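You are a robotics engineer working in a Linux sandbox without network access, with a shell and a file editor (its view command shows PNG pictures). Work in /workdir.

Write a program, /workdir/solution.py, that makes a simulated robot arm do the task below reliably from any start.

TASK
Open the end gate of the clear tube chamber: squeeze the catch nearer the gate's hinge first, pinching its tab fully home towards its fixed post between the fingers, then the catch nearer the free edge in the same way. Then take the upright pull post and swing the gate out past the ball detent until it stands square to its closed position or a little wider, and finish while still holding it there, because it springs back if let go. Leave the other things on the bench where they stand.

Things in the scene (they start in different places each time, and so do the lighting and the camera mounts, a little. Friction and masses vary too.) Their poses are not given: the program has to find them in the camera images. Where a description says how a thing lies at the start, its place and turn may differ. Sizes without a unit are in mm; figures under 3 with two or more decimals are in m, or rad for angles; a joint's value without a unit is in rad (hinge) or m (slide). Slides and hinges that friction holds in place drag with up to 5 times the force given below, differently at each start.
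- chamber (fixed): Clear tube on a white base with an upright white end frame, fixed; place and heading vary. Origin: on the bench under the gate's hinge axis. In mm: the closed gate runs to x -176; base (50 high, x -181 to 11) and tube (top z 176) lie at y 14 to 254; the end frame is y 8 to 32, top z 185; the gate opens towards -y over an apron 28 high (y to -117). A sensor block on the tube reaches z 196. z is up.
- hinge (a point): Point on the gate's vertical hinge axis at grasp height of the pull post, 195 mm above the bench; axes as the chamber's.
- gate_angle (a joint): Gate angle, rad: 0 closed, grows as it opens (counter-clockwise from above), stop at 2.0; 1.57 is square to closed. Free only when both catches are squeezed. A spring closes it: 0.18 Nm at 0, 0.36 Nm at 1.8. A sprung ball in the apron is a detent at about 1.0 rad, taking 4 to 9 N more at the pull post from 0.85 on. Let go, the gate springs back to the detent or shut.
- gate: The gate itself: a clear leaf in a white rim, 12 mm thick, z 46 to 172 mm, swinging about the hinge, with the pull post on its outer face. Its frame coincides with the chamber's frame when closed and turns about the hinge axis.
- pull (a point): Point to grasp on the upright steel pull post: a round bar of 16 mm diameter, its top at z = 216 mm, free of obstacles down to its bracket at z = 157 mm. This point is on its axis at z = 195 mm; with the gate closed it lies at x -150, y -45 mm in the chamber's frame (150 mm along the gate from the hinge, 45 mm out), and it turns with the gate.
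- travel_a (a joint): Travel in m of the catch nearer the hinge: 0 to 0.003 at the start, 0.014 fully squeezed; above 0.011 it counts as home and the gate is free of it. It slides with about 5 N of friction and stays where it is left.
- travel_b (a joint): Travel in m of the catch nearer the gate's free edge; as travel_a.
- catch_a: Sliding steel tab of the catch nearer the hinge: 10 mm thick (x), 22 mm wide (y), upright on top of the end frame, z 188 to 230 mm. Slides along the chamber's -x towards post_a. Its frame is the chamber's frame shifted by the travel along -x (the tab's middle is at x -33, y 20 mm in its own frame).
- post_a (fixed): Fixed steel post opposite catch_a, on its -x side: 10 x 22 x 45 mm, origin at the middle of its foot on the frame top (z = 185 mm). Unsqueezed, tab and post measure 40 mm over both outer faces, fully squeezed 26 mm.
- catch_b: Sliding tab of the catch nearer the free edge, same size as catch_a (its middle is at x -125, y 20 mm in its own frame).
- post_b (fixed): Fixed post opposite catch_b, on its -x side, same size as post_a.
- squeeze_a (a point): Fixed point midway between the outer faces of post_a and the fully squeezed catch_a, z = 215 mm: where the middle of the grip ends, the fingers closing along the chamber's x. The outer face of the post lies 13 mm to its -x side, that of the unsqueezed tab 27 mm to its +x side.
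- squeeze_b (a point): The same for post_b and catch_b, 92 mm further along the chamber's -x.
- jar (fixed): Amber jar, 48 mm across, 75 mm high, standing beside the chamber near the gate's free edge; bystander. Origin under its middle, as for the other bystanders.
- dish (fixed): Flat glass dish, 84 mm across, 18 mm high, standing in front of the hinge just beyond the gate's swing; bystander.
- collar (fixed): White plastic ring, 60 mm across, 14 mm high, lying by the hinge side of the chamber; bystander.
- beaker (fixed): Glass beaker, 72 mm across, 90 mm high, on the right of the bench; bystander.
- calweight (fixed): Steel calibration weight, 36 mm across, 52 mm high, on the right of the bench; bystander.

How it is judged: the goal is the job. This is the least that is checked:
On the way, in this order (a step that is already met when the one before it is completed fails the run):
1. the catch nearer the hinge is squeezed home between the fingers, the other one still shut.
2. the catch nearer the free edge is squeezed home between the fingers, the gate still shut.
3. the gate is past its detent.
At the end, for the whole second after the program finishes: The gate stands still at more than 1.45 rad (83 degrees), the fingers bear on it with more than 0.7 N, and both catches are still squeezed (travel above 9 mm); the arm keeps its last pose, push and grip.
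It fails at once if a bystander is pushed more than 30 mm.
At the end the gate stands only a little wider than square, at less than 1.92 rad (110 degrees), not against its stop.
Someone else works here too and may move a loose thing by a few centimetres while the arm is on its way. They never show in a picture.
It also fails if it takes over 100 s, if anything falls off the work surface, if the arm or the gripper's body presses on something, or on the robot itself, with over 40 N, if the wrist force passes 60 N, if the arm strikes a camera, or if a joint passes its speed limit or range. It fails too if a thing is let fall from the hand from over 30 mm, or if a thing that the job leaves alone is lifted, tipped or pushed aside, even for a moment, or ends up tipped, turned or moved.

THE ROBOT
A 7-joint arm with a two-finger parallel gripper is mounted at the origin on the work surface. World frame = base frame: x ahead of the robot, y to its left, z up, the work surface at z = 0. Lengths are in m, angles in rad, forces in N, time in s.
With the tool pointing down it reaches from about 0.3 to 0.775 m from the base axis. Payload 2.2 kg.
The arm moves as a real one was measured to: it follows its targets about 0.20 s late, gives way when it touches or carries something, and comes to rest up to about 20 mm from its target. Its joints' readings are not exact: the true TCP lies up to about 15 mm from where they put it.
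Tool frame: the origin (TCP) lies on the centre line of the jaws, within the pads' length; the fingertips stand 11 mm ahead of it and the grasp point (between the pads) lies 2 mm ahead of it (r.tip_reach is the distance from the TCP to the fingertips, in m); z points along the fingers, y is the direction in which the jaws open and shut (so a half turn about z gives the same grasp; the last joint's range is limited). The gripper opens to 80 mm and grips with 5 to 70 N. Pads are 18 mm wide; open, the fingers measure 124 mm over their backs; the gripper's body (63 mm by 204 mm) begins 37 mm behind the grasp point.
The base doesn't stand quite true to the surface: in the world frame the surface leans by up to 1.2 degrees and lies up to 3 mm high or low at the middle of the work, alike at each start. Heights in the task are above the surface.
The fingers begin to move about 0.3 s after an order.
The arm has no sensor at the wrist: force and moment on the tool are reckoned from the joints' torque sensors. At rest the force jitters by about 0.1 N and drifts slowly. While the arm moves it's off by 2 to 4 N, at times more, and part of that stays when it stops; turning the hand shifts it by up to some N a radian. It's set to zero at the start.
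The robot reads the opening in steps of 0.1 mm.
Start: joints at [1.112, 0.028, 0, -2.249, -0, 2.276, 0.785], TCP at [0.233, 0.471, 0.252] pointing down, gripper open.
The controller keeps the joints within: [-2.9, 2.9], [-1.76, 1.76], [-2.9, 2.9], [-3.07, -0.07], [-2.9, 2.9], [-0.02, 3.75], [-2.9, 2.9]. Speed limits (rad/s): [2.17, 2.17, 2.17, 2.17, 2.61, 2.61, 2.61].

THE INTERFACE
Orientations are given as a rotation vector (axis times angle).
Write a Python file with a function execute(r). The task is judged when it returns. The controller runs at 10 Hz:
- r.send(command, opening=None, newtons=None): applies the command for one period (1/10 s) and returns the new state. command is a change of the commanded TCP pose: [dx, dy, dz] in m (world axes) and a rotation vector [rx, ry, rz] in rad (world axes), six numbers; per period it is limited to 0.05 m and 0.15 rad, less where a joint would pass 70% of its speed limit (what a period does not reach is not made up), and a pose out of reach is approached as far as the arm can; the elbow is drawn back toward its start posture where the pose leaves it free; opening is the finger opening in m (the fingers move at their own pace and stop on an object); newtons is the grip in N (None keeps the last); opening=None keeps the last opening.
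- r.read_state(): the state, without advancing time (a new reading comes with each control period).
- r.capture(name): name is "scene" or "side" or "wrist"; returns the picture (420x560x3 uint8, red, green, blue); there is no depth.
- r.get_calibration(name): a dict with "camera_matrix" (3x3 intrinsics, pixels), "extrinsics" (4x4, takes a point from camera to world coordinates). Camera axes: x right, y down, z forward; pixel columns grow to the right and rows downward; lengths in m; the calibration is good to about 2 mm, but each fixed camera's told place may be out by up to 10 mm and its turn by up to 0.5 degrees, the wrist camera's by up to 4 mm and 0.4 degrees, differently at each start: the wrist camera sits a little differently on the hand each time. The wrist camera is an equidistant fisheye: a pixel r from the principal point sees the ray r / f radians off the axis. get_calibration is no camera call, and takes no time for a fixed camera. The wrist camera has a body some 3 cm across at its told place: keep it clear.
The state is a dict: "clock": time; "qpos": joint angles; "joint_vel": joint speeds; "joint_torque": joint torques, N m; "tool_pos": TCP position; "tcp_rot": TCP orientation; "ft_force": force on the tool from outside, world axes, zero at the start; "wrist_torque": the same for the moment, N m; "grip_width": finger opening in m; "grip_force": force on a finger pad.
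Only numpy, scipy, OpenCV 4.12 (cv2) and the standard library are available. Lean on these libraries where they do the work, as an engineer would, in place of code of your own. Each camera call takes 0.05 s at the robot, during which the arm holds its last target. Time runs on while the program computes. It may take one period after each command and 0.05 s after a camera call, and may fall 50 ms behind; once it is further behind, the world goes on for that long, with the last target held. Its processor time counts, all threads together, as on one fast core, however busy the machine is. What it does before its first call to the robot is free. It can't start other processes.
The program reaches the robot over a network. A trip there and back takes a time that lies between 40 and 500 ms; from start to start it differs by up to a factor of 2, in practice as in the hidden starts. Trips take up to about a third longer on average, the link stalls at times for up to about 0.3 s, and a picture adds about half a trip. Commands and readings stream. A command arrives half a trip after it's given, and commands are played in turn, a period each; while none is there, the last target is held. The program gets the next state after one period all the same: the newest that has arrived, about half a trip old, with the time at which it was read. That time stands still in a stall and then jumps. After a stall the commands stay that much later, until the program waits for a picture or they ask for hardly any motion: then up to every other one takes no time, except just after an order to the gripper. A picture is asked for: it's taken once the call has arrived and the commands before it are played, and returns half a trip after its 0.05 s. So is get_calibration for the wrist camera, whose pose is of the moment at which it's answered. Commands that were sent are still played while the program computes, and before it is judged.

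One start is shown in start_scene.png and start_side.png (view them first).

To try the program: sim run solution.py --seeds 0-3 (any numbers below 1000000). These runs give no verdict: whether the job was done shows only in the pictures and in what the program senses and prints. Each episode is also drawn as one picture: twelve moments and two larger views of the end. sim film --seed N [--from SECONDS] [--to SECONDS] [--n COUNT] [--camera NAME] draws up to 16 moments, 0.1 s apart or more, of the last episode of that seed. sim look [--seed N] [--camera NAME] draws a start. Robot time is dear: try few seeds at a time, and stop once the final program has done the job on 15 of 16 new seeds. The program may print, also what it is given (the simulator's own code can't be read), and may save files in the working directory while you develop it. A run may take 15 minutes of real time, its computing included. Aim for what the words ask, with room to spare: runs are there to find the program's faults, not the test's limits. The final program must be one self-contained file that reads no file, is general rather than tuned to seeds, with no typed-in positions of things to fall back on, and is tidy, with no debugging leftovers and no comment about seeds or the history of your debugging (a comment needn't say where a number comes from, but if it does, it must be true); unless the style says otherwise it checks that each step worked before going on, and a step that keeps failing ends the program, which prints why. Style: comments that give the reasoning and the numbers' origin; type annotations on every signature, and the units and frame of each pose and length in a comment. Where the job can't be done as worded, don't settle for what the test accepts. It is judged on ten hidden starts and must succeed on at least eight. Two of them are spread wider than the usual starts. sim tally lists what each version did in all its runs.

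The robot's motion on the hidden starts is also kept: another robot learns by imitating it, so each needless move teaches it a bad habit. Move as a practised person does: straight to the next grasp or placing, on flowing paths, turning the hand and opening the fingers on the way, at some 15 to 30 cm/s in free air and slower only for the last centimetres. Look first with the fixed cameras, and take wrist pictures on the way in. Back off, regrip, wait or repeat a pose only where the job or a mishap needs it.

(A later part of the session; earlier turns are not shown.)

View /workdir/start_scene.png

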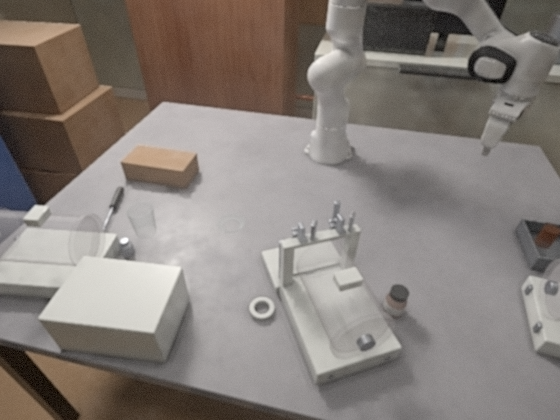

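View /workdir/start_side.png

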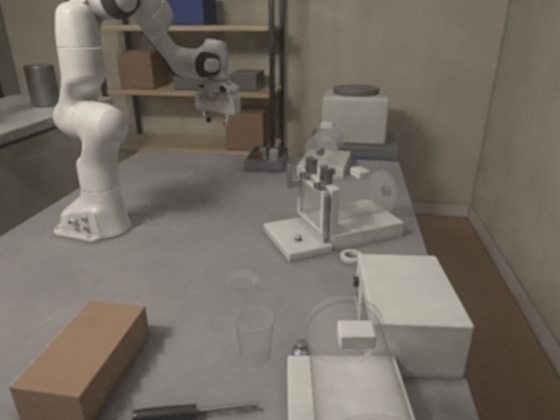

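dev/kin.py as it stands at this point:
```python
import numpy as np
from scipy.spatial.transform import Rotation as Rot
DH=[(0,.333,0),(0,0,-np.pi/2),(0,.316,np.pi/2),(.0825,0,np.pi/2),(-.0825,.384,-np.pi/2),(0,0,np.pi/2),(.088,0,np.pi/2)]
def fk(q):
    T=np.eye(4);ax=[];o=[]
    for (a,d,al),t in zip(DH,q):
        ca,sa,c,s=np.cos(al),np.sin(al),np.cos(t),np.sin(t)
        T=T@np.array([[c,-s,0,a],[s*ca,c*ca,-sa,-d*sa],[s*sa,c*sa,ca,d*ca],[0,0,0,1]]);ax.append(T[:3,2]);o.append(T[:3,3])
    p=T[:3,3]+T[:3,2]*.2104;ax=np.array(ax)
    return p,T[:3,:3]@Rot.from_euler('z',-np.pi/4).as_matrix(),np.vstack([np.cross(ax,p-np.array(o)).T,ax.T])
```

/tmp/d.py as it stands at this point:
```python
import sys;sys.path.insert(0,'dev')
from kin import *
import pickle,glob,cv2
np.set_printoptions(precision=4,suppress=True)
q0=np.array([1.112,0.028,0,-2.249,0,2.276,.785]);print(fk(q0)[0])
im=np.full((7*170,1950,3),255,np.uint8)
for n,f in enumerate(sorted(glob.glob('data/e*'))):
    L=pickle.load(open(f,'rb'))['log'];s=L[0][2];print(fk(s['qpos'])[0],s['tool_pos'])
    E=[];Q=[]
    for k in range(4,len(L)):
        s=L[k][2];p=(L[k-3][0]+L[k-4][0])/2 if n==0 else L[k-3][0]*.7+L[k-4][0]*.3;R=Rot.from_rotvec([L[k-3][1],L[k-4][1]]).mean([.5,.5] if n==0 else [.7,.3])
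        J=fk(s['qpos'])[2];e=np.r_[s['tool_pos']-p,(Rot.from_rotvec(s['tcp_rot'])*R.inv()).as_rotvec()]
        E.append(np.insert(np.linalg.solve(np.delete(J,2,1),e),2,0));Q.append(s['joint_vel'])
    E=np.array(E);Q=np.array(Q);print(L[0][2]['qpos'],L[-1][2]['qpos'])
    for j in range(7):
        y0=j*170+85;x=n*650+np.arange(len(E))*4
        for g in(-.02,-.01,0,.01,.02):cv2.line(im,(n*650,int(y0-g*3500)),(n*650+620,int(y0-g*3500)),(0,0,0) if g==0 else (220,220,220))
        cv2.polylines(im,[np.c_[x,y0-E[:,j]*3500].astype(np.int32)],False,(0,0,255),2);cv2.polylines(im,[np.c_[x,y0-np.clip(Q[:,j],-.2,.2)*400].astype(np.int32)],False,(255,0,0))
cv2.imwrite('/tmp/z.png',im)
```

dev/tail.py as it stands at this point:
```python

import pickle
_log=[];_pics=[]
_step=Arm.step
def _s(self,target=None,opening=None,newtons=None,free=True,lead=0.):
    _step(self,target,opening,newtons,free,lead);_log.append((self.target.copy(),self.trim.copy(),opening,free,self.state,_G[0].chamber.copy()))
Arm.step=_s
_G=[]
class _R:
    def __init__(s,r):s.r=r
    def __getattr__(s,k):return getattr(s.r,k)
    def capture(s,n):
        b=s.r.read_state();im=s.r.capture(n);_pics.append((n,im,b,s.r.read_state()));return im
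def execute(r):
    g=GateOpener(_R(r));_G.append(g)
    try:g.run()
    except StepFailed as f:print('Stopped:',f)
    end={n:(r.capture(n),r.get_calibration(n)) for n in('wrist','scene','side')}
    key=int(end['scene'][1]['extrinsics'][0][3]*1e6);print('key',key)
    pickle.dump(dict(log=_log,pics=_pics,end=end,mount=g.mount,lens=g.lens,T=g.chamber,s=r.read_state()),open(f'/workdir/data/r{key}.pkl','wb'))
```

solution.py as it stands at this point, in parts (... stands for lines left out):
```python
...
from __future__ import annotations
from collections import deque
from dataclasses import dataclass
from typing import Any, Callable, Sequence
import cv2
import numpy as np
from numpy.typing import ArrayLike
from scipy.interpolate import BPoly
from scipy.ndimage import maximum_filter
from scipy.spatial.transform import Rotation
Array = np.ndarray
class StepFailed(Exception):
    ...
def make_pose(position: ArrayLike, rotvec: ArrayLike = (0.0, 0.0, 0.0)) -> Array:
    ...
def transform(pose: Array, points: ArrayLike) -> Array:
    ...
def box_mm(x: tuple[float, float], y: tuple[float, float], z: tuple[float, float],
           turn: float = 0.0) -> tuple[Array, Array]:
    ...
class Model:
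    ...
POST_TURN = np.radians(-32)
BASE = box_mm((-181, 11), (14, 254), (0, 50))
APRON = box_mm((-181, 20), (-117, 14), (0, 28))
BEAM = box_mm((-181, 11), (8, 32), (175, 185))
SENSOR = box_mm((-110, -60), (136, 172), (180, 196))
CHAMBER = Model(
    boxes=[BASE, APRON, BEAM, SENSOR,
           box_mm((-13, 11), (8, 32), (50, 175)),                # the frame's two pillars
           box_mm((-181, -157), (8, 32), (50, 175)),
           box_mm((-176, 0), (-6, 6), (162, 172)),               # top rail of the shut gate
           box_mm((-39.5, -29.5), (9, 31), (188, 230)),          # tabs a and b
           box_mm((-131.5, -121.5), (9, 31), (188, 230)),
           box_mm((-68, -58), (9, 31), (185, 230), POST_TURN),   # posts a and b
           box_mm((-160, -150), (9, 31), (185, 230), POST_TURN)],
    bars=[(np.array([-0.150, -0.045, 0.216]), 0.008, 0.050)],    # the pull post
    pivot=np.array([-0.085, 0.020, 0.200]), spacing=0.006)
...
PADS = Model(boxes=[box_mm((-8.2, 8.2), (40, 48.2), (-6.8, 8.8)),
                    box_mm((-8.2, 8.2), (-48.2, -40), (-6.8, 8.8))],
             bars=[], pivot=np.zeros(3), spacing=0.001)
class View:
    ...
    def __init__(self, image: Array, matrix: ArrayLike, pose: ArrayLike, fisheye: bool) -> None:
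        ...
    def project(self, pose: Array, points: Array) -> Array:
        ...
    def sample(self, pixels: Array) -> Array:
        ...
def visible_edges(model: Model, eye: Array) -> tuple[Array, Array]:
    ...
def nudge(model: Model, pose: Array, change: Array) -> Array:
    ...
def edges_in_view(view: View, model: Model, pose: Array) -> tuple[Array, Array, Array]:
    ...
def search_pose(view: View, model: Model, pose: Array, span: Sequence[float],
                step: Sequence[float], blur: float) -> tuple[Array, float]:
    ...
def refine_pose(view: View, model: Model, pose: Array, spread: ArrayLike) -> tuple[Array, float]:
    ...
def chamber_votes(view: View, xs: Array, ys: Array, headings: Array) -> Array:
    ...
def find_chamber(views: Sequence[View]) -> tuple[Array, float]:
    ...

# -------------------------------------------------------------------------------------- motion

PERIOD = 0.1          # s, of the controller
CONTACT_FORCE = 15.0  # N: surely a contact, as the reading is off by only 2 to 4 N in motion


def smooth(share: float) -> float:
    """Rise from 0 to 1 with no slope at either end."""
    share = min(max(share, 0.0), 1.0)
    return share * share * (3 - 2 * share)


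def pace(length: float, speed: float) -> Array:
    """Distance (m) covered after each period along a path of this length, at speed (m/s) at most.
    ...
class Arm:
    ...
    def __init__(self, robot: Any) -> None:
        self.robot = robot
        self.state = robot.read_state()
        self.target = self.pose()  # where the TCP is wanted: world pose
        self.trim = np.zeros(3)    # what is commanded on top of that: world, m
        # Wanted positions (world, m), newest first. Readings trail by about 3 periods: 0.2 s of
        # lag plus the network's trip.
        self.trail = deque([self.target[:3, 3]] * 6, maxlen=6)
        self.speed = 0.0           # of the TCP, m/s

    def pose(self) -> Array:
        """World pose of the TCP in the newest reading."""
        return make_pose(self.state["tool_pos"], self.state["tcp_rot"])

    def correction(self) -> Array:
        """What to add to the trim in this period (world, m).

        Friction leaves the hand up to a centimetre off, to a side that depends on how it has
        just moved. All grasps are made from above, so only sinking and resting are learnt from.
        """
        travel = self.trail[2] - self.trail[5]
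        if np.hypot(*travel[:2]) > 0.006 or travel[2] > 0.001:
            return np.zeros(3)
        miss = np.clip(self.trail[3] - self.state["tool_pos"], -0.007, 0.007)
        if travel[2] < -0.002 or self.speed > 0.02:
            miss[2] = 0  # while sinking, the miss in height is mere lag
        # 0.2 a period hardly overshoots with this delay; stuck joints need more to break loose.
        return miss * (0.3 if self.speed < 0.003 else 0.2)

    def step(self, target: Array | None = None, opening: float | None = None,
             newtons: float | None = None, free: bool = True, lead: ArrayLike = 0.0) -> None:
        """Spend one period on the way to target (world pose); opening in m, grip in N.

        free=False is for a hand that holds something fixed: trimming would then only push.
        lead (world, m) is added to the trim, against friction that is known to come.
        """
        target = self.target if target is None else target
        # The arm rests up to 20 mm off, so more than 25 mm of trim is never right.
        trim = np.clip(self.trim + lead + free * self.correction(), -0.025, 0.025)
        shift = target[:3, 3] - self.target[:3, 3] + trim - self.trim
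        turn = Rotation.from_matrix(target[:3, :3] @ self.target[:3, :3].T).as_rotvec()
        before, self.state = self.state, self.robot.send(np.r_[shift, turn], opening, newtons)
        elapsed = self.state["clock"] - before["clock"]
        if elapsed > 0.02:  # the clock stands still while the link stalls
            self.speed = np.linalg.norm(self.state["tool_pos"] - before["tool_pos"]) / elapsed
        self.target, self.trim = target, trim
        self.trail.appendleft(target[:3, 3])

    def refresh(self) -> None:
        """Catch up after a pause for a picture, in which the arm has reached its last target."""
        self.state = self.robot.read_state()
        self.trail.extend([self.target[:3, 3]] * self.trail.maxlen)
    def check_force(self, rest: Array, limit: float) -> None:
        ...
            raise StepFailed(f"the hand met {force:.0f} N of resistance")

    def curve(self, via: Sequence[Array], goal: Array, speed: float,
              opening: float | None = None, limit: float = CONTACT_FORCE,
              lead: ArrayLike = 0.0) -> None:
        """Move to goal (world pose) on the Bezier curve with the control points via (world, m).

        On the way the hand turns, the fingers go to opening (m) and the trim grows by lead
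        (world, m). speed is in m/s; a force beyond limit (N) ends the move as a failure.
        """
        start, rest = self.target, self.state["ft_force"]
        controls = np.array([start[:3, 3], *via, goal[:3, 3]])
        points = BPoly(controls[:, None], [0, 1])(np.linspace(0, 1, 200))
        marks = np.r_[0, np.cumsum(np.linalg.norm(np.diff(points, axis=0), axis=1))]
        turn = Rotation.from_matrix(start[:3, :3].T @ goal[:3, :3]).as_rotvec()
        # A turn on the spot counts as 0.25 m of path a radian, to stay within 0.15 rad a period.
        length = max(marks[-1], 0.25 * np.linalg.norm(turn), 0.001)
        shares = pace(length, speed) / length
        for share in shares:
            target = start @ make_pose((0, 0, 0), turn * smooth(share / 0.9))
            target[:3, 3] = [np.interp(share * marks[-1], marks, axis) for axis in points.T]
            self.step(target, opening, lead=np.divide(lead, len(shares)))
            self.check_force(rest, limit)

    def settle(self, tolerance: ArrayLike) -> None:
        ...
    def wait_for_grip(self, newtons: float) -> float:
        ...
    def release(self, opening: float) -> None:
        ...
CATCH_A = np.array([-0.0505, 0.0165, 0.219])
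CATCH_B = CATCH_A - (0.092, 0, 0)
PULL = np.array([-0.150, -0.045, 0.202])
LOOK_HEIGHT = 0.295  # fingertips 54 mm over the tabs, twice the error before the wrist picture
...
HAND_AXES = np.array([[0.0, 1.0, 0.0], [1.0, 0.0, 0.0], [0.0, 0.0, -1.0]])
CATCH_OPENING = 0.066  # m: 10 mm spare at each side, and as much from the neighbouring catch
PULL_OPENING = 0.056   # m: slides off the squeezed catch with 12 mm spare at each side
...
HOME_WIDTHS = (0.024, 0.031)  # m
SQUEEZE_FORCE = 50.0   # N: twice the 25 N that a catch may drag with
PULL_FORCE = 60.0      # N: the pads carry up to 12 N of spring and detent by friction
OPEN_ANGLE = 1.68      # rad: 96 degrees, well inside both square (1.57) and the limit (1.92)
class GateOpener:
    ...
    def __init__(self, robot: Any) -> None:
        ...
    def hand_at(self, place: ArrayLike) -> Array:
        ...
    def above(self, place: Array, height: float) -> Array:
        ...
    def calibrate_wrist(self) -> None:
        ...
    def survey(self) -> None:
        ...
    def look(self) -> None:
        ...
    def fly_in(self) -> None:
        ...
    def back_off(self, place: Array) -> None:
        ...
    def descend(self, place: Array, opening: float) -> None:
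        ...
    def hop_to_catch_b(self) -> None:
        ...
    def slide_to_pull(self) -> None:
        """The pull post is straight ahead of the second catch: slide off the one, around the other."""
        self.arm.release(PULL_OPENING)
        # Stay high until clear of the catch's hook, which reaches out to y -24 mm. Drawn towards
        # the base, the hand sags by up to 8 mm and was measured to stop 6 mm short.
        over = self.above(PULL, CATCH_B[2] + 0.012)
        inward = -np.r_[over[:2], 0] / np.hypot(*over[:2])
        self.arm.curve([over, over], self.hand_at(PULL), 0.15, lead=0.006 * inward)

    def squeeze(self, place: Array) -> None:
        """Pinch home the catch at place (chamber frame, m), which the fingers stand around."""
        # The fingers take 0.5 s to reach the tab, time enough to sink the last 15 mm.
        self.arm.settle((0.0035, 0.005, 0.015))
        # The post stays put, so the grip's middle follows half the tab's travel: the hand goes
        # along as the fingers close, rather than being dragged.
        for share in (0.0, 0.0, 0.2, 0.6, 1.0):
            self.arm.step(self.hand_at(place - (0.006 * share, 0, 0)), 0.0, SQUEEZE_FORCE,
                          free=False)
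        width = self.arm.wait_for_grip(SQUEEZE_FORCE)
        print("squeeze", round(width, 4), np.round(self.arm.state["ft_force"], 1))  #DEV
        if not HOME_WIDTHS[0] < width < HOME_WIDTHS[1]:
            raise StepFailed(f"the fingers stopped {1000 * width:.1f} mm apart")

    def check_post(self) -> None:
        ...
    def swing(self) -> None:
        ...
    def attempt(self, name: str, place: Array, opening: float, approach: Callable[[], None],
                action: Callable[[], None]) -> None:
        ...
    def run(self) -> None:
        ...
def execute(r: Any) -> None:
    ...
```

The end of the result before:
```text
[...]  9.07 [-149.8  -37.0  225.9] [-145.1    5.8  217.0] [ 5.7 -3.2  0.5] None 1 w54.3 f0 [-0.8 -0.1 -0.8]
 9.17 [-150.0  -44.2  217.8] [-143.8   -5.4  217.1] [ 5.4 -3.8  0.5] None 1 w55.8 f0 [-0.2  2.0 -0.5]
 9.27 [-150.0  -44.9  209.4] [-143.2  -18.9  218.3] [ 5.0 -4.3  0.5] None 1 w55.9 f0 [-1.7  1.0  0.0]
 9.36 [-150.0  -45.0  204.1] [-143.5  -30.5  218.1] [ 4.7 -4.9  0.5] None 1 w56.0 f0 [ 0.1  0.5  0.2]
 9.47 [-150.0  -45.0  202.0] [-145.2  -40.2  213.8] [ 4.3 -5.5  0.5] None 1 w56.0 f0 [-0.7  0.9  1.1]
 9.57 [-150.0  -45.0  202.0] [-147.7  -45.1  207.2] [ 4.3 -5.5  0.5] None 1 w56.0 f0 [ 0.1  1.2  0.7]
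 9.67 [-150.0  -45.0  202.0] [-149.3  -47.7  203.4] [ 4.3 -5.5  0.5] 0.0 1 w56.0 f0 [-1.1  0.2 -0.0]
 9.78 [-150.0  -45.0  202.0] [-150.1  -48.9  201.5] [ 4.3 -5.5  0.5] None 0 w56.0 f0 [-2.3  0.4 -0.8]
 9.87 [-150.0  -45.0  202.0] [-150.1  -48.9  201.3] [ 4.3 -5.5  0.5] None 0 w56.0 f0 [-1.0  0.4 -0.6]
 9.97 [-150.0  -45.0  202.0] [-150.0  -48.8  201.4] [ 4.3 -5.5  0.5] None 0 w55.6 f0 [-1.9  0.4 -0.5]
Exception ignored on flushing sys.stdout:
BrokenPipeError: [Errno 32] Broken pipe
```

```bash
cd /workdir; cat > /tmp/d.py <<'E'
import sys;sys.path.insert(0,'dev')
from kin import *
import pickle,glob,cv2
from scipy.optimize import least_squares
np.set_printoptions(precision=3,suppress=True,linewidth=200)
runs=[]
for f in sorted(glob.glob('data/e*')):
    L=pickle.load(open(f,'rb'))['log'];runs.append(([l[0] for l in L],[l[1] for l in L],[l[2] for l in L],[1]*len(L)))
for f in sorted(glob.glob('data/r*')):
    L=pickle.load(open(f,'rb'))['log'];runs.append(([l[0][:3,3]+l[1] for l in L],[Rot.from_matrix(l[0][:3,:3]).as_rotvec() for l in L],[l[4] for l in L],[l[4]['grip_force']<1 for l in L]))
Kq=np.diag([40,30,50,25,35,25,10.]);Kx=np.diag([750,750,750,15,15,15.]);Bq=np.diag([4,6,5,5,3,2,1.]);Bx=np.diag([37,37,37,2,2,2.])
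sel=[0,1,len(runs)-1]
im=np.full((7*170,1950,3),255,np.uint8)
for n,ri in enumerate(sel):
    P,R,S,ok=runs[ri];E=[];Q=[]
    for k in range(2,len(P)):
        s=S[k];w=.9 if ri!=1 else .6
        p=P[k-1]*(1-w)+P[k-2]*w+[.0014,.0026,.0028];r=Rot.from_rotvec([R[k-1],R[k-2]]).mean([1-w,w])
        J=fk(s['qpos'])[2];e=np.r_[p-s['tool_pos'],(r*Rot.from_rotvec(s['tcp_rot']).inv()).as_rotvec()]
        eq=np.linalg.pinv(J)@e
        E.append((Kq+J.T@Kx@J)@eq-(Bq+J.T@Bx@J)@s['joint_vel']);Q.append(s['joint_vel'])
    E=np.array(E);Q=np.array(Q)
    for j in range(7):
        y0=j*170+85;x=n*650+np.arange(len(E))*4
        for g in(-4,-2,0,2,4):cv2.line(im,(n*650,int(y0-g*18)),(n*650+620,int(y0-g*18)),(0,0,0) if g==0 else (220,220,220))
        cv2.polylines(im,[np.c_[x,y0-np.clip(E[:,j],-4.7,4.7)*18].astype(np.int32)],False,(0,0,255),2);cv2.polylines(im,[np.c_[x,y0-np.clip(Q[:,j],-.2,.2)*400].astype(np.int32)],False,(255,0,0))
cv2.imwrite('/tmp/z.png',im)
pickle.dump(runs,open('/tmp/runs.pkl','wb'))
E
python3 /tmp/d.py
```

View /tmp/z.png

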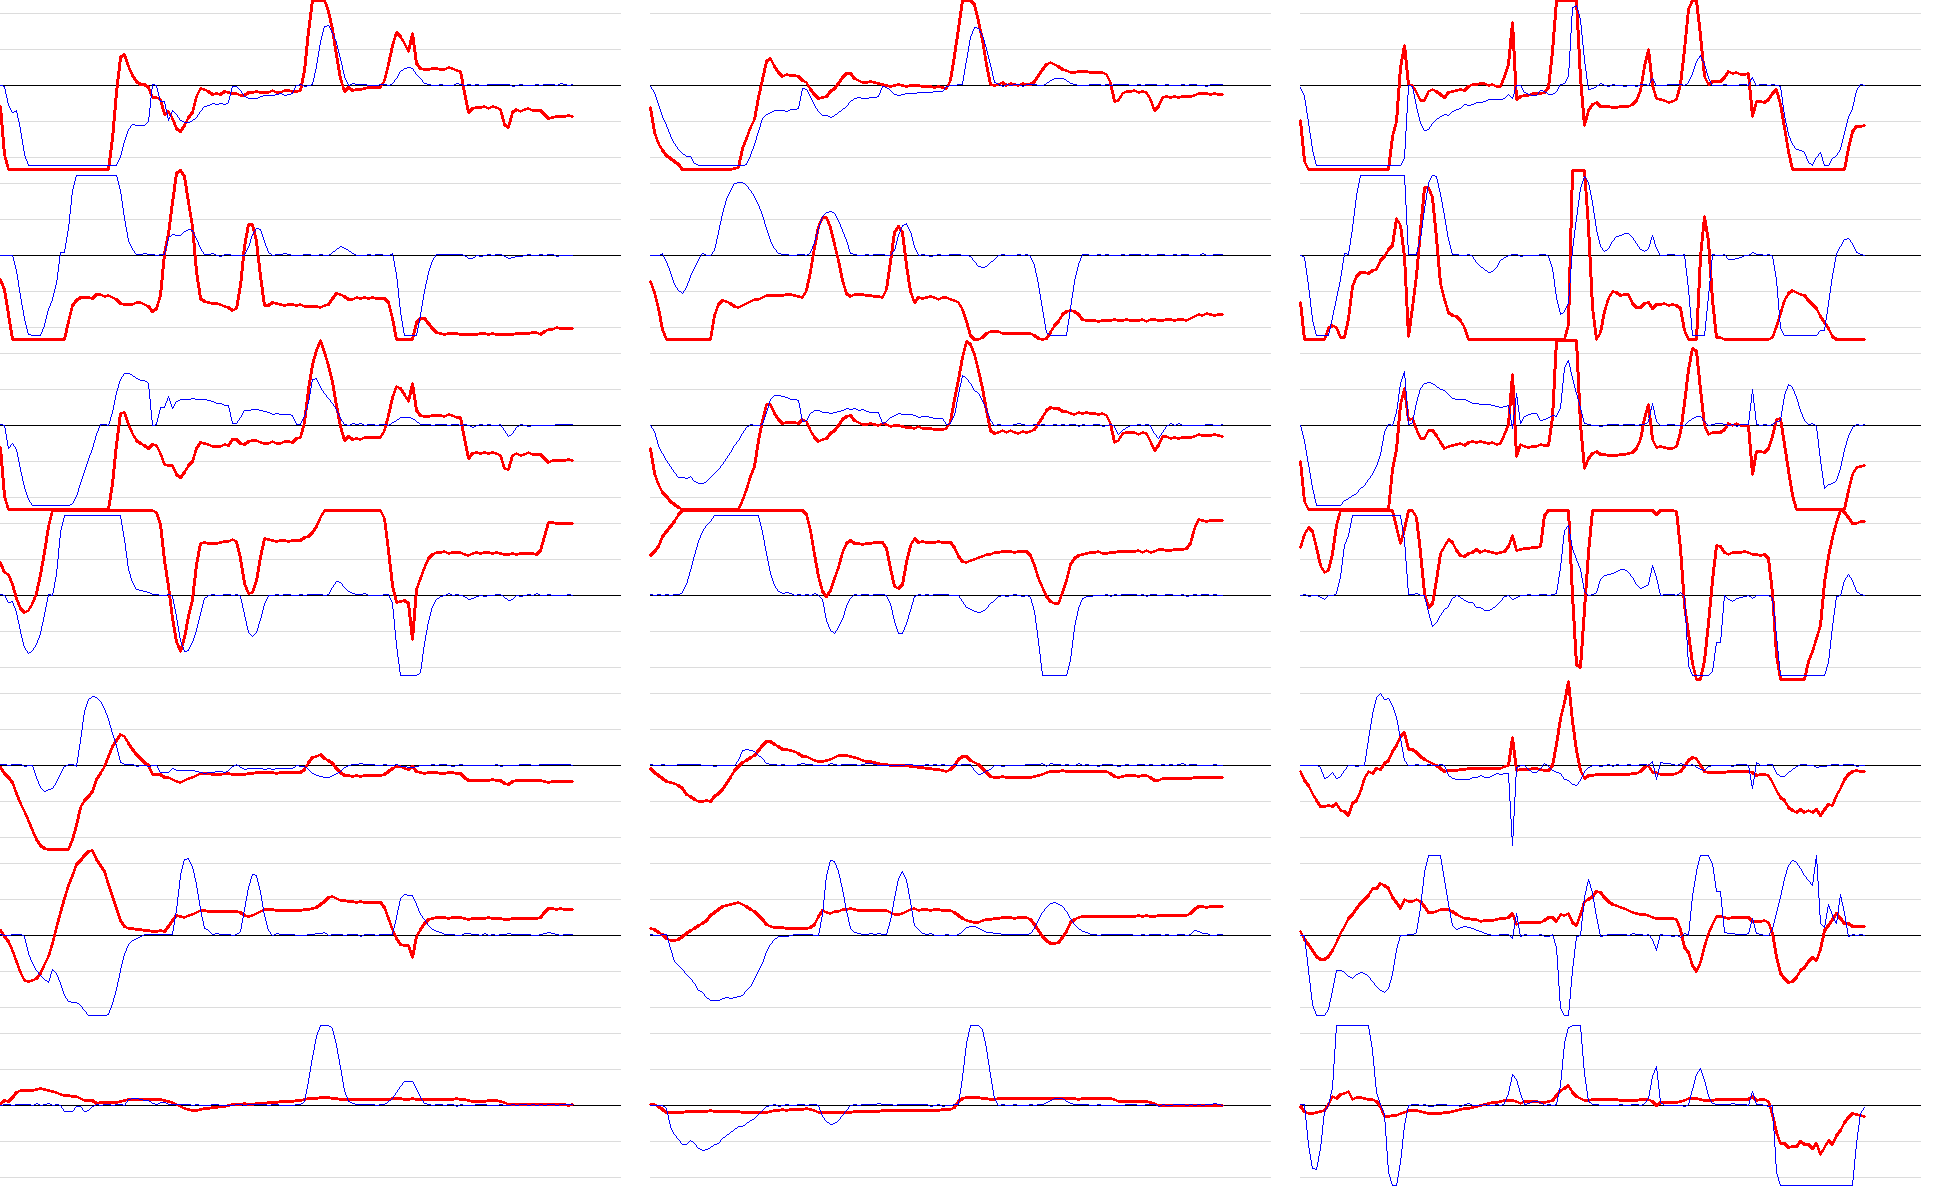

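```bash
cd /workdir; cat > dev/armfit.py <<'E'
import sys;sys.path.insert(0,'dev')
from kin import *
import pickle,cv2
from scipy.optimize import least_squares
np.set_printoptions(precision=3,suppress=True,linewidth=200)
runs=pickle.load(open('/tmp/runs.pkl','rb'))
Kq=np.diag([40,30,50,25,35,25,10.]);Kx=np.diag([750,750,750,15,15,15.]);Bq=np.diag([4,6,5,5,3,2,1.]);Bx=np.diag([37,37,37,2,2,2.])
# per run: command timeline, joint targets
D=[]
for P,R,S,ok in runs:
    n=len(P);c=np.array([s['clock'] for s in S])
    t=np.zeros(n)   # send times
    for k in range(n):
        t[k]=c[k] if k==0 else (c[k] if c[k]-t[k-1]>.25 else t[k-1]+.1)
    QC=[];JJ=[]
    for k in range(n):
        q=S[min(k+3,n-1)]['qpos'].copy()
        for _ in range(3):
            p,Rm,J=fk(q);p=p-Rm[:,2]*.0022
            q+=np.linalg.pinv(J)@np.r_[P[k]-p,(Rot.from_rotvec(R[k])*Rot.from_matrix(Rm).inv()).as_rotvec()]
        QC.append(q)
    ts=np.arange(t[0],c[-1],.025);qm=np.array([s['qpos'] for s in S])
    qi=np.array([np.interp(ts,c+np.arange(n)*1e-6,qm[:,j]) for j in range(7)]).T
    Js=np.array([fk(q)[2] for q in qi]);Jm=np.array([fk(q)[2] for q in qm])
    tt=np.ravel([[a-.1,a] for a in t]);QQ=np.array(QC);QQ=np.ravel([[QQ[max(k-1,0)],QQ[k]] for k in range(n)]).reshape(-1,7)
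    last=n if min(ok) else max(k for k in range(n) if ok[k])
    D.append((ts,tt+np.arange(2*n)*1e-7,QQ,Js,Jm,c,qm,np.array(ok,bool),last))
def simrun(x,i):
    ts,tt,QQ,Js,Jm,c,qm,ok,last=D[i];f=np.abs(x[:7]);
    qc=np.array([np.interp(ts-x[14+i],tt,QQ[:,j]) for j in range(7)]).T
    JT=Js.transpose(0,2,1);K=Kq*x[7]+JT@Kx@Js*x[8];B=Bq*x[9]+JT@Bx@Js*x[10];A=B/.025+K
    qc=qc+np.linalg.pinv(Js)[:,:,:3]@x[11:14]*1e-3
    q=qm[0].copy();out=[];d=np.zeros(7)
    for k in range(len(ts)):
        tau=K[k]@(qc[k]-q)
        for _ in range(3):
            d=np.linalg.solve(A[k]+np.diag(f/(np.abs(d)+2e-5)),tau)
        q=q+d;out.append(q)
    out=np.array(out);qs=np.array([np.interp(c,ts,out[:,j]) for j in range(7)]).T
    e=np.einsum('nij,nj->ni',Jm,qs-qm)*[1e3,1e3,1e3,100,100,100]
    return e[:last][ok[:last]]
x0=np.r_[.5,1,.5,1,.4,.4,.3,1,1,1,1,0,0,0,[.2]*len(D)]
r=least_squares(lambda x:np.concatenate([simrun(x,i).ravel() for i in range(len(D))]),x0,loss='soft_l1',diff_step=None,x_scale=np.r_[[.3]*11,1,1,1,[.02]*len(D)],max_nfev=14,jac=lambda x:np.stack([(np.concatenate([simrun(x+e*2e-3,i).ravel() for i in range(len(D))])-f0)/2e-3 for f0 in [np.concatenate([simrun(x,i).ravel() for i in range(len(D))])] for e in np.eye(len(x))],1))
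print(r.x)
for i in range(len(D)):e=simrun(r.x,i);print(np.median(np.abs(e),0),np.percentile(np.abs(e),90,0))
E
time OMP_NUM_THREADS=1 python3 dev/armfit.py
```

```text
[ 0.317  0.712  0.255  0.823  0.626  0.527  0.23   0.863  0.325  0.671  0.128 -1.849  1.719 -4.032  0.366  0.243  0.243  0.262  0.226  0.25   0.263]
[0.627 1.52  0.472 0.236 0.619 0.301] [1.651 3.168 2.48  0.452 1.019 0.614]
[0.5   0.852 0.426 0.35  0.469 0.229] [1.219 1.702 1.4   0.638 0.865 0.401]
[0.458 0.771 0.435 0.311 0.583 0.308] [1.628 2.37  1.296 0.587 0.996 0.564]
[0.748 0.753 0.902 0.411 0.5   0.27 ] [3.148 2.543 8.    0.666 1.192 0.515]
[1.105 1.264 1.406 0.244 0.518 0.317] [2.922 2.606 3.604 0.565 1.126 0.963]
[0.89  0.822 0.668 0.299 0.399 0.142] [2.463 1.816 3.236 0.608 1.06  0.572]
[0.745 0.921 0.791 0.355 0.491 0.293] [1.877 3.156 6.238 0.657 1.381 0.512]

real	0m44.981s
user	0m44.700s
sys	0m0.252s
```

```bash
cd /workdir; cp solution.py dev/v1.py; python3 - <<'E'
s=open('solution.py').read()
def rep(a,b):
    global s
    assert s.count(a)==1,a
    s=s.replace(a,b)
def between(a,b,new):
    global s
    i=s.index(a);j=s.index(b,i);s=s[:i]+new+s[j:]
rep('''

def smooth(''','''
# The arm is a Franka Panda: a (m), d (m) and alpha (rad) of its links in modified DH form.
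LINKS = ((0, 0.333, 0), (0, 0, -np.pi / 2), (0, 0.316, np.pi / 2), (0.0825, 0, np.pi / 2),
         (-0.0825, 0.384, -np.pi / 2), (0, 0, np.pi / 2), (0.088, 0, np.pi / 2))
# Fitted to recorded moves: the controller's springs in the joints (N m/rad) and at the TCP
# (N/m, N m/rad), the dry friction (N m) of the joints that matter, and the hand's sag (m).
JOINT_SPRINGS = np.diag([35.0, 26.0, 43.0, 22.0, 30.0, 22.0, 9.0])
TCP_SPRINGS = np.diag([245.0] * 3 + [4.9] * 3)
FRICTION = np.array([0.3, 0.7, 0.0, 0.8, 0.0, 0.5, 0.0])
SAG = 0.004
SIG = 0.01; G1 = 0.1; G2 = 0.2


def arm_jacobian(joints: Array, tcp: Array) -> Array:
    """Motion of the TCP (world; m and rad) per rad of each joint, given the TCP's position."""
    link, columns = np.eye(4), []
    for (a, d, alpha), angle in zip(LINKS, joints):
        link = link @ make_pose((a, 0, 0), (alpha, 0, 0)) @ make_pose((0, 0, d), (0, 0, angle))
        columns.append(np.r_[np.cross(link[:3, 2], tcp - link[:3, 3]), link[:3, 2]])
    return np.array(columns).T


def smooth(''')
rep('''        self.trim = np.zeros(3)    # what is commanded on top of that: world, m
''','''        self.trim = np.array([0, 0, SAG])
        self.drag = np.zeros(7)
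        self.extra = np.zeros(6)
''')
between('    def correction','    def step','''    def correction(self) -> Array:
        travel = self.trail[2] - self.trail[5]
        if np.hypot(*travel[:2]) > 0.006:
            return np.zeros(3)
        miss = np.clip(self.trail[3] - self.state["tool_pos"], -0.007, 0.007)
        if abs(travel[2]) > 0.002 or self.speed > 0.02:
            miss[2] = 0  # while sinking, the miss in height is mere lag
        return miss * (G2 if self.speed < 0.003 else G1)

''')
between('    def step(self','        elapsed =','''    def step(self, target: Array | None = None, opening: float | None = None,
             newtons: float | None = None, free: bool = True) -> None:
        """Spend one period on the way to target (world pose); opening in m, grip in N.

        free=False is for a hand that holds something fixed: trimming would then only push.
        """
        target = self.target if target is None else target
        turn = Rotation.from_matrix(target[:3, :3] @ self.target[:3, :3].T).as_rotvec()
        move = np.r_[target[:3, 3] - self.target[:3, 3], turn]
        # The arm rests up to 20 mm off, so more than 25 mm of trim is never right.
        trim = np.clip(self.trim + free * self.correction(), -0.025, 0.025)
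        jacobian = arm_jacobian(self.state["qpos"], self.state["tool_pos"])
        self.drag = np.clip(self.drag + np.linalg.pinv(jacobian) @ (move + np.r_[(trim - self.trim) * TR, 0, 0, 0]) / SIG, -1, 1)
        springs = JOINT_SPRINGS + jacobian.T @ TCP_SPRINGS @ jacobian
        extra = jacobian @ np.linalg.solve(springs, FRICTION * self.drag) + np.r_[trim, 0, 0, 0]
        before, self.state = self.state, self.robot.send(move + extra - self.extra, opening, newtons)
        self.extra = extra
''')
rep("SIG = 0.01;","TR = 1; SIG = 0.01;")
rep(''', limit: float = CONTACT_FORCE,
              lead: ArrayLike = 0.0) -> None:''',''', limit: float = CONTACT_FORCE) -> None:''')
rep('''On the way the hand turns, the fingers go to opening (m) and the trim grows by lead
        (world, m). speed is in m/s; a force beyond limit (N) ends the move as a failure.''','''On the way the hand turns and the fingers go to opening (m). speed is in m/s; a force
        beyond limit (N) ends the move as a failure.''')
rep('''        shares = pace(length, speed) / length
        for share in shares:
''','''        for share in pace(length, speed) / length:
''')
rep(', lead=np.divide(lead, len(shares)))',')')
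between('        # Stay high until','    def squeeze','''        # Stay high until clear of the catch's hook, which reaches out to y -24 mm.
        over = self.above(PULL, CATCH_B[2] + 0.008)
        self.arm.curve([over, over], self.hand_at(PULL), 0.15)

''')
open('solution.py','w').write(s)
t=open('dev/tail.py').read().replace("free=True,lead=0.):","free=True):").replace("newtons,free,lead);","newtons,free);").replace("self.trim.copy()","self.extra[:3].copy()")
open('dev/tail.py','w').write(t)
E
cat > dev/fake.py <<'E'
import sys;sys.path[:0]=['dev','.']
from kin import *
import importlib,builtins
np.set_printoptions(precision=1,suppress=True,linewidth=200)
Kq=np.diag([40,30,50,25,35,25,10.])*.863;Kx=np.diag([750,750,750,15,15,15.])*.325;Bq=np.diag([4,6,5,5,3,2,1.])*.67;Bx=np.diag([37,37,37,2,2,2.])*.128
class Fake:
    def __init__(s,rng):
        s.q0=np.array([1.112,0.028,0,-2.255,0,2.276,.785]);s.q=s.q0.copy();s.qc=s.q0.copy();s.p,s.R,_=fk(s.q);s.t=0
        s.f=np.array([.317,.712,.255,.823,.626,.527,.23])*rng.uniform(.75,1.25,7);s.off=np.array([-1.8,1.7,-4])*1e-3+rng.normal(0,.001,3)
        s.Q=[s.q0.copy()]*int(rng.integers(4,9));s.d=np.zeros(7);s.w=.08;s.o=[.08]*5;s.n=0;s.log=[];s.stop=.0295
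    def read_state(s):
        p,R,_=fk(s.q);return dict(clock=s.t,qpos=s.q.copy(),tool_pos=p,tcp_rot=Rot.from_matrix(R).as_rotvec(),ft_force=np.zeros(3),grip_width=s.w,grip_force=60. if s.w<=s.stop else 0)
    def send(s,c,o=None,n=None):
        s.p=s.p+c[:3];s.R=Rot.from_rotvec(c[3:]).as_matrix()@s.R;old=s.qc.copy()
        for i in range(3):
            p,R,J=fk(s.qc);Ji=np.linalg.pinv(J);s.qc=s.qc+Ji@np.r_[s.p+s.off-p,Rot.from_matrix(s.R@R.T).as_rotvec()]
            if i==0:s.qc+=.04*(np.eye(7)-Ji@J)@((s.q0-s.qc)*[0,0,1,0,0,0,0])*2
        J=fk(s.q)[2];K=Kq+J.T@Kx@J;A=(Bq+J.T@Bx@J)/.025+K
        for k in range(4):
            s.Q.append(old+(s.qc-old)*(k+1)/4);tau=K@(s.Q.pop(0)-s.q)
            for _ in range(3):s.d=np.linalg.solve(A+np.diag(s.f/(np.abs(s.d)+2e-5)),tau)
            s.q=s.q+s.d
        s.o.append(s.o[-1] if o is None else o);s.w=max(s.stop,s.w+np.clip(s.o[-5]-s.w,-.01,.01));s.t+=.1
        st=s.read_state();s.log.append(st);return st
def trial(m,seed):
    rng=np.random.default_rng(seed);r=Fake(rng);g=m.GateOpener(r)
    T=m.make_pose((rng.uniform(.52,.7),rng.uniform(-.12,.2),0),(0,0,np.radians(rng.uniform(-105,-35))))
    g.chamber=T@m.make_pose(rng.normal(0,.007,3)*[1,1,.4])
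    def look():
        for _ in range(6):r.send(np.zeros(6))
        g.arm.refresh();g.chamber=T
    g.look=look;I=np.linalg.inv(T);E=[];W=[]
    st=g.arm.settle
    def settle(tol):
        t=r.t;st(tol);W.append((r.t-t)*10)
    g.arm.settle=settle
    g.fly_in();g.squeeze(m.CATCH_A);g.hop_to_catch_b();g.squeeze(m.CATCH_B);g.slide_to_pull();r.stop=.015;g.swing()
    P=m.transform(I,[l['tool_pos'] for l in r.log]);w=np.array([l['grip_width'] for l in r.log])
    i1=[i for i in range(1,len(P)) if P[i-1,2]>.243>=P[i,2] and P[i,0]>-.2 and P[i,1]>-.02][-2:];i2=[i for i in range(1,len(P)) if w[i-1]>.045>=w[i]]
    G=np.array([m.CATCH_A,m.CATCH_B,m.PULL])
    return np.r_[((P[i1]-G[:2])[:,:2]).ravel()*1e3,(P[i2]-G).ravel()*1e3,W,np.degrees(np.angle(complex(*P[-1,:2])/complex(*m.PULL[:2])))]
def ev(name,**kw):
    m=importlib.reload(importlib.import_module(name));m.print=lambda *a:None
    for k,v in kw.items():setattr(m,k,v)
    R=np.array([trial(m,s) for s in range(14)])
    print(name,kw,'\n mean',R.mean(0),'\n std ',R.std(0),'\n max ',np.abs(R).max(0),flush=True)
if __name__=='__main__':
    for a in sys.argv[1:]:eval('ev(%s)'%a)
E
export OMP_NUM_THREADS=1; echo "inA xy, inB xy, A xyz, B xyz, P xyz, waits x3, angle"; (python3 dev/fake.py "'v1'" "'solution'" & python3 dev/fake.py "'solution',G1=0,G2=.1" "'solution',SIG=.004" & python3 dev/fake.py "'solution',SIG=.025" "'solution',TR=0" & python3 dev/fake.py "'solution',G1=.15" "'solution',G1=.06,G2=.12"; wait)
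```

```text
inA xy, inB xy, A xyz, B xyz, P xyz, waits x3, angle
v1 {} 
 mean [ 0.6  2.5  3.8 -1.1 -3.8  2.5 -1.9 -4.  -1.1  1.8 -2.4 -1.6 -2.6  2.1  1.1  1.7 96.1] 
 std  [1.6 1.9 1.8 2.9 1.9 1.4 1.3 0.6 1.1 1.4 1.7 1.3 1.8 2.5 2.2 2.7 1.3] 
 max  [ 3.4  5.9  6.9  7.7  6.2  4.4  4.5  4.9  3.3  4.5  5.2  2.8  5.2  7.   7.   9.  98.6]
solution {'G1': 0.15} 
 mean [-1.  -0.7  2.7 -0.9 -5.5  0.7 -1.1 -4.2 -0.3  0.1 -0.2  0.   0.3  0.   0.2  0.8 98.7] 
 std  [0.6 0.8 1.4 1.3 1.  1.2 1.  0.3 0.8 0.9 0.6 0.7 0.9 0.  0.4 0.7 0.3] 
 max  [ 1.9  1.9  5.4  3.1  6.7  2.3  2.5  4.6  1.8  1.5  1.7  1.2  1.6  0.   1.   2.  99.1]
solution {'G1': 0, 'G2': 0.1} 
 mean [-1.8 -1.1  0.8 -0.8 -6.7 -0.  -1.7 -6.1 -0.3 -0.7 -1.4 -0.3 -0.3  0.2  0.1  0.6 98.3] 
 std  [0.9 1.2 1.3 2.  0.9 1.9 1.3 0.6 1.6 1.1 0.6 0.6 0.9 0.8 0.3 0.5 0.3] 
 max  [ 4.5  3.3  3.3  3.8  8.5  3.2  3.4  7.5  3.2  2.3  2.7  1.6  2.1  3.   1.   1.  98.7]
solution {'SIG': 0.025} 
 mean [-1.4 -1.3  1.2 -1.2 -5.6 -0.2 -1.7 -5.5 -0.6  1.6 -1.  -0.2  1.4  0.   0.4  0.9 98.7] 
 std  [0.6 0.9 1.1 1.2 0.9 1.5 1.1 0.5 0.9 1.  0.9 0.8 1.6 0.  0.5 0.7 0.3] 
 max  [ 2.7  2.5  4.   2.8  6.8  3.9  3.5  7.1  2.1  3.6  2.   1.5  3.9  0.   1.   2.  99.2]
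solution {} 
 mean [-1.2 -0.8  2.3 -0.8 -5.8  0.5 -1.2 -4.6 -0.2  0.  -0.4 -0.1  0.2  0.   0.2  0.8 98.7] 
 std  [0.6 0.8 1.3 1.3 0.9 1.4 1.1 0.2 0.9 0.9 0.5 0.7 0.9 0.  0.4 0.7 0.3] 
 max  [ 2.6  2.   4.6  2.9  7.   2.4  2.7  5.1  2.   1.5  1.3  1.3  1.6  0.   1.   2.  99.1]
solution {'G1': 0.06, 'G2': 0.12} 
 mean [-1.5 -0.9  1.7 -0.7 -6.2  0.2 -1.4 -5.2 -0.2 -0.4 -0.7 -0.2 -0.1  0.   0.2  0.7 98.6] 
 std  [0.7 1.  1.3 1.6 0.8 1.5 1.2 0.3 1.2 1.  0.5 0.6 0.9 0.  0.4 0.6 0.3] 
 max  [ 3.5  2.5  4.1  3.   7.3  2.7  3.   5.7  2.5  2.1  1.4  1.3  1.6  0.   1.   2.  98.9]
solution {'SIG': 0.004} 
 mean [-1.2 -0.7  3.2 -0.7 -6.8  0.8 -0.3 -4.1 -0.1 -0.2  0.4  0.1 -1.1  0.   0.   0.6 98.8] 
 std  [0.6 0.9 1.5 1.6 1.  1.2 1.  0.4 0.7 0.9 0.6 0.7 0.8 0.  0.  0.6 0.3] 
 max  [ 3.   2.   5.7  4.4  8.1  3.   2.5  4.7  1.3  2.   1.9  1.6  2.7  0.   0.   2.  99.2]
solution {'TR': 0} 
 mean [-1.2 -0.8  2.3 -0.8 -5.8  0.5 -1.2 -4.6 -0.2  0.  -0.3 -0.1  0.2  0.   0.2  0.8 98.7] 
 std  [0.6 0.8 1.3 1.3 0.9 1.4 1.1 0.2 0.9 0.9 0.5 0.7 0.9 0.  0.4 0.7 0.3] 
 max  [ 2.7  2.1  4.6  2.9  7.   2.4  2.7  5.1  2.   1.5  1.3  1.3  1.6  0.   1.   2.  99.1]
```

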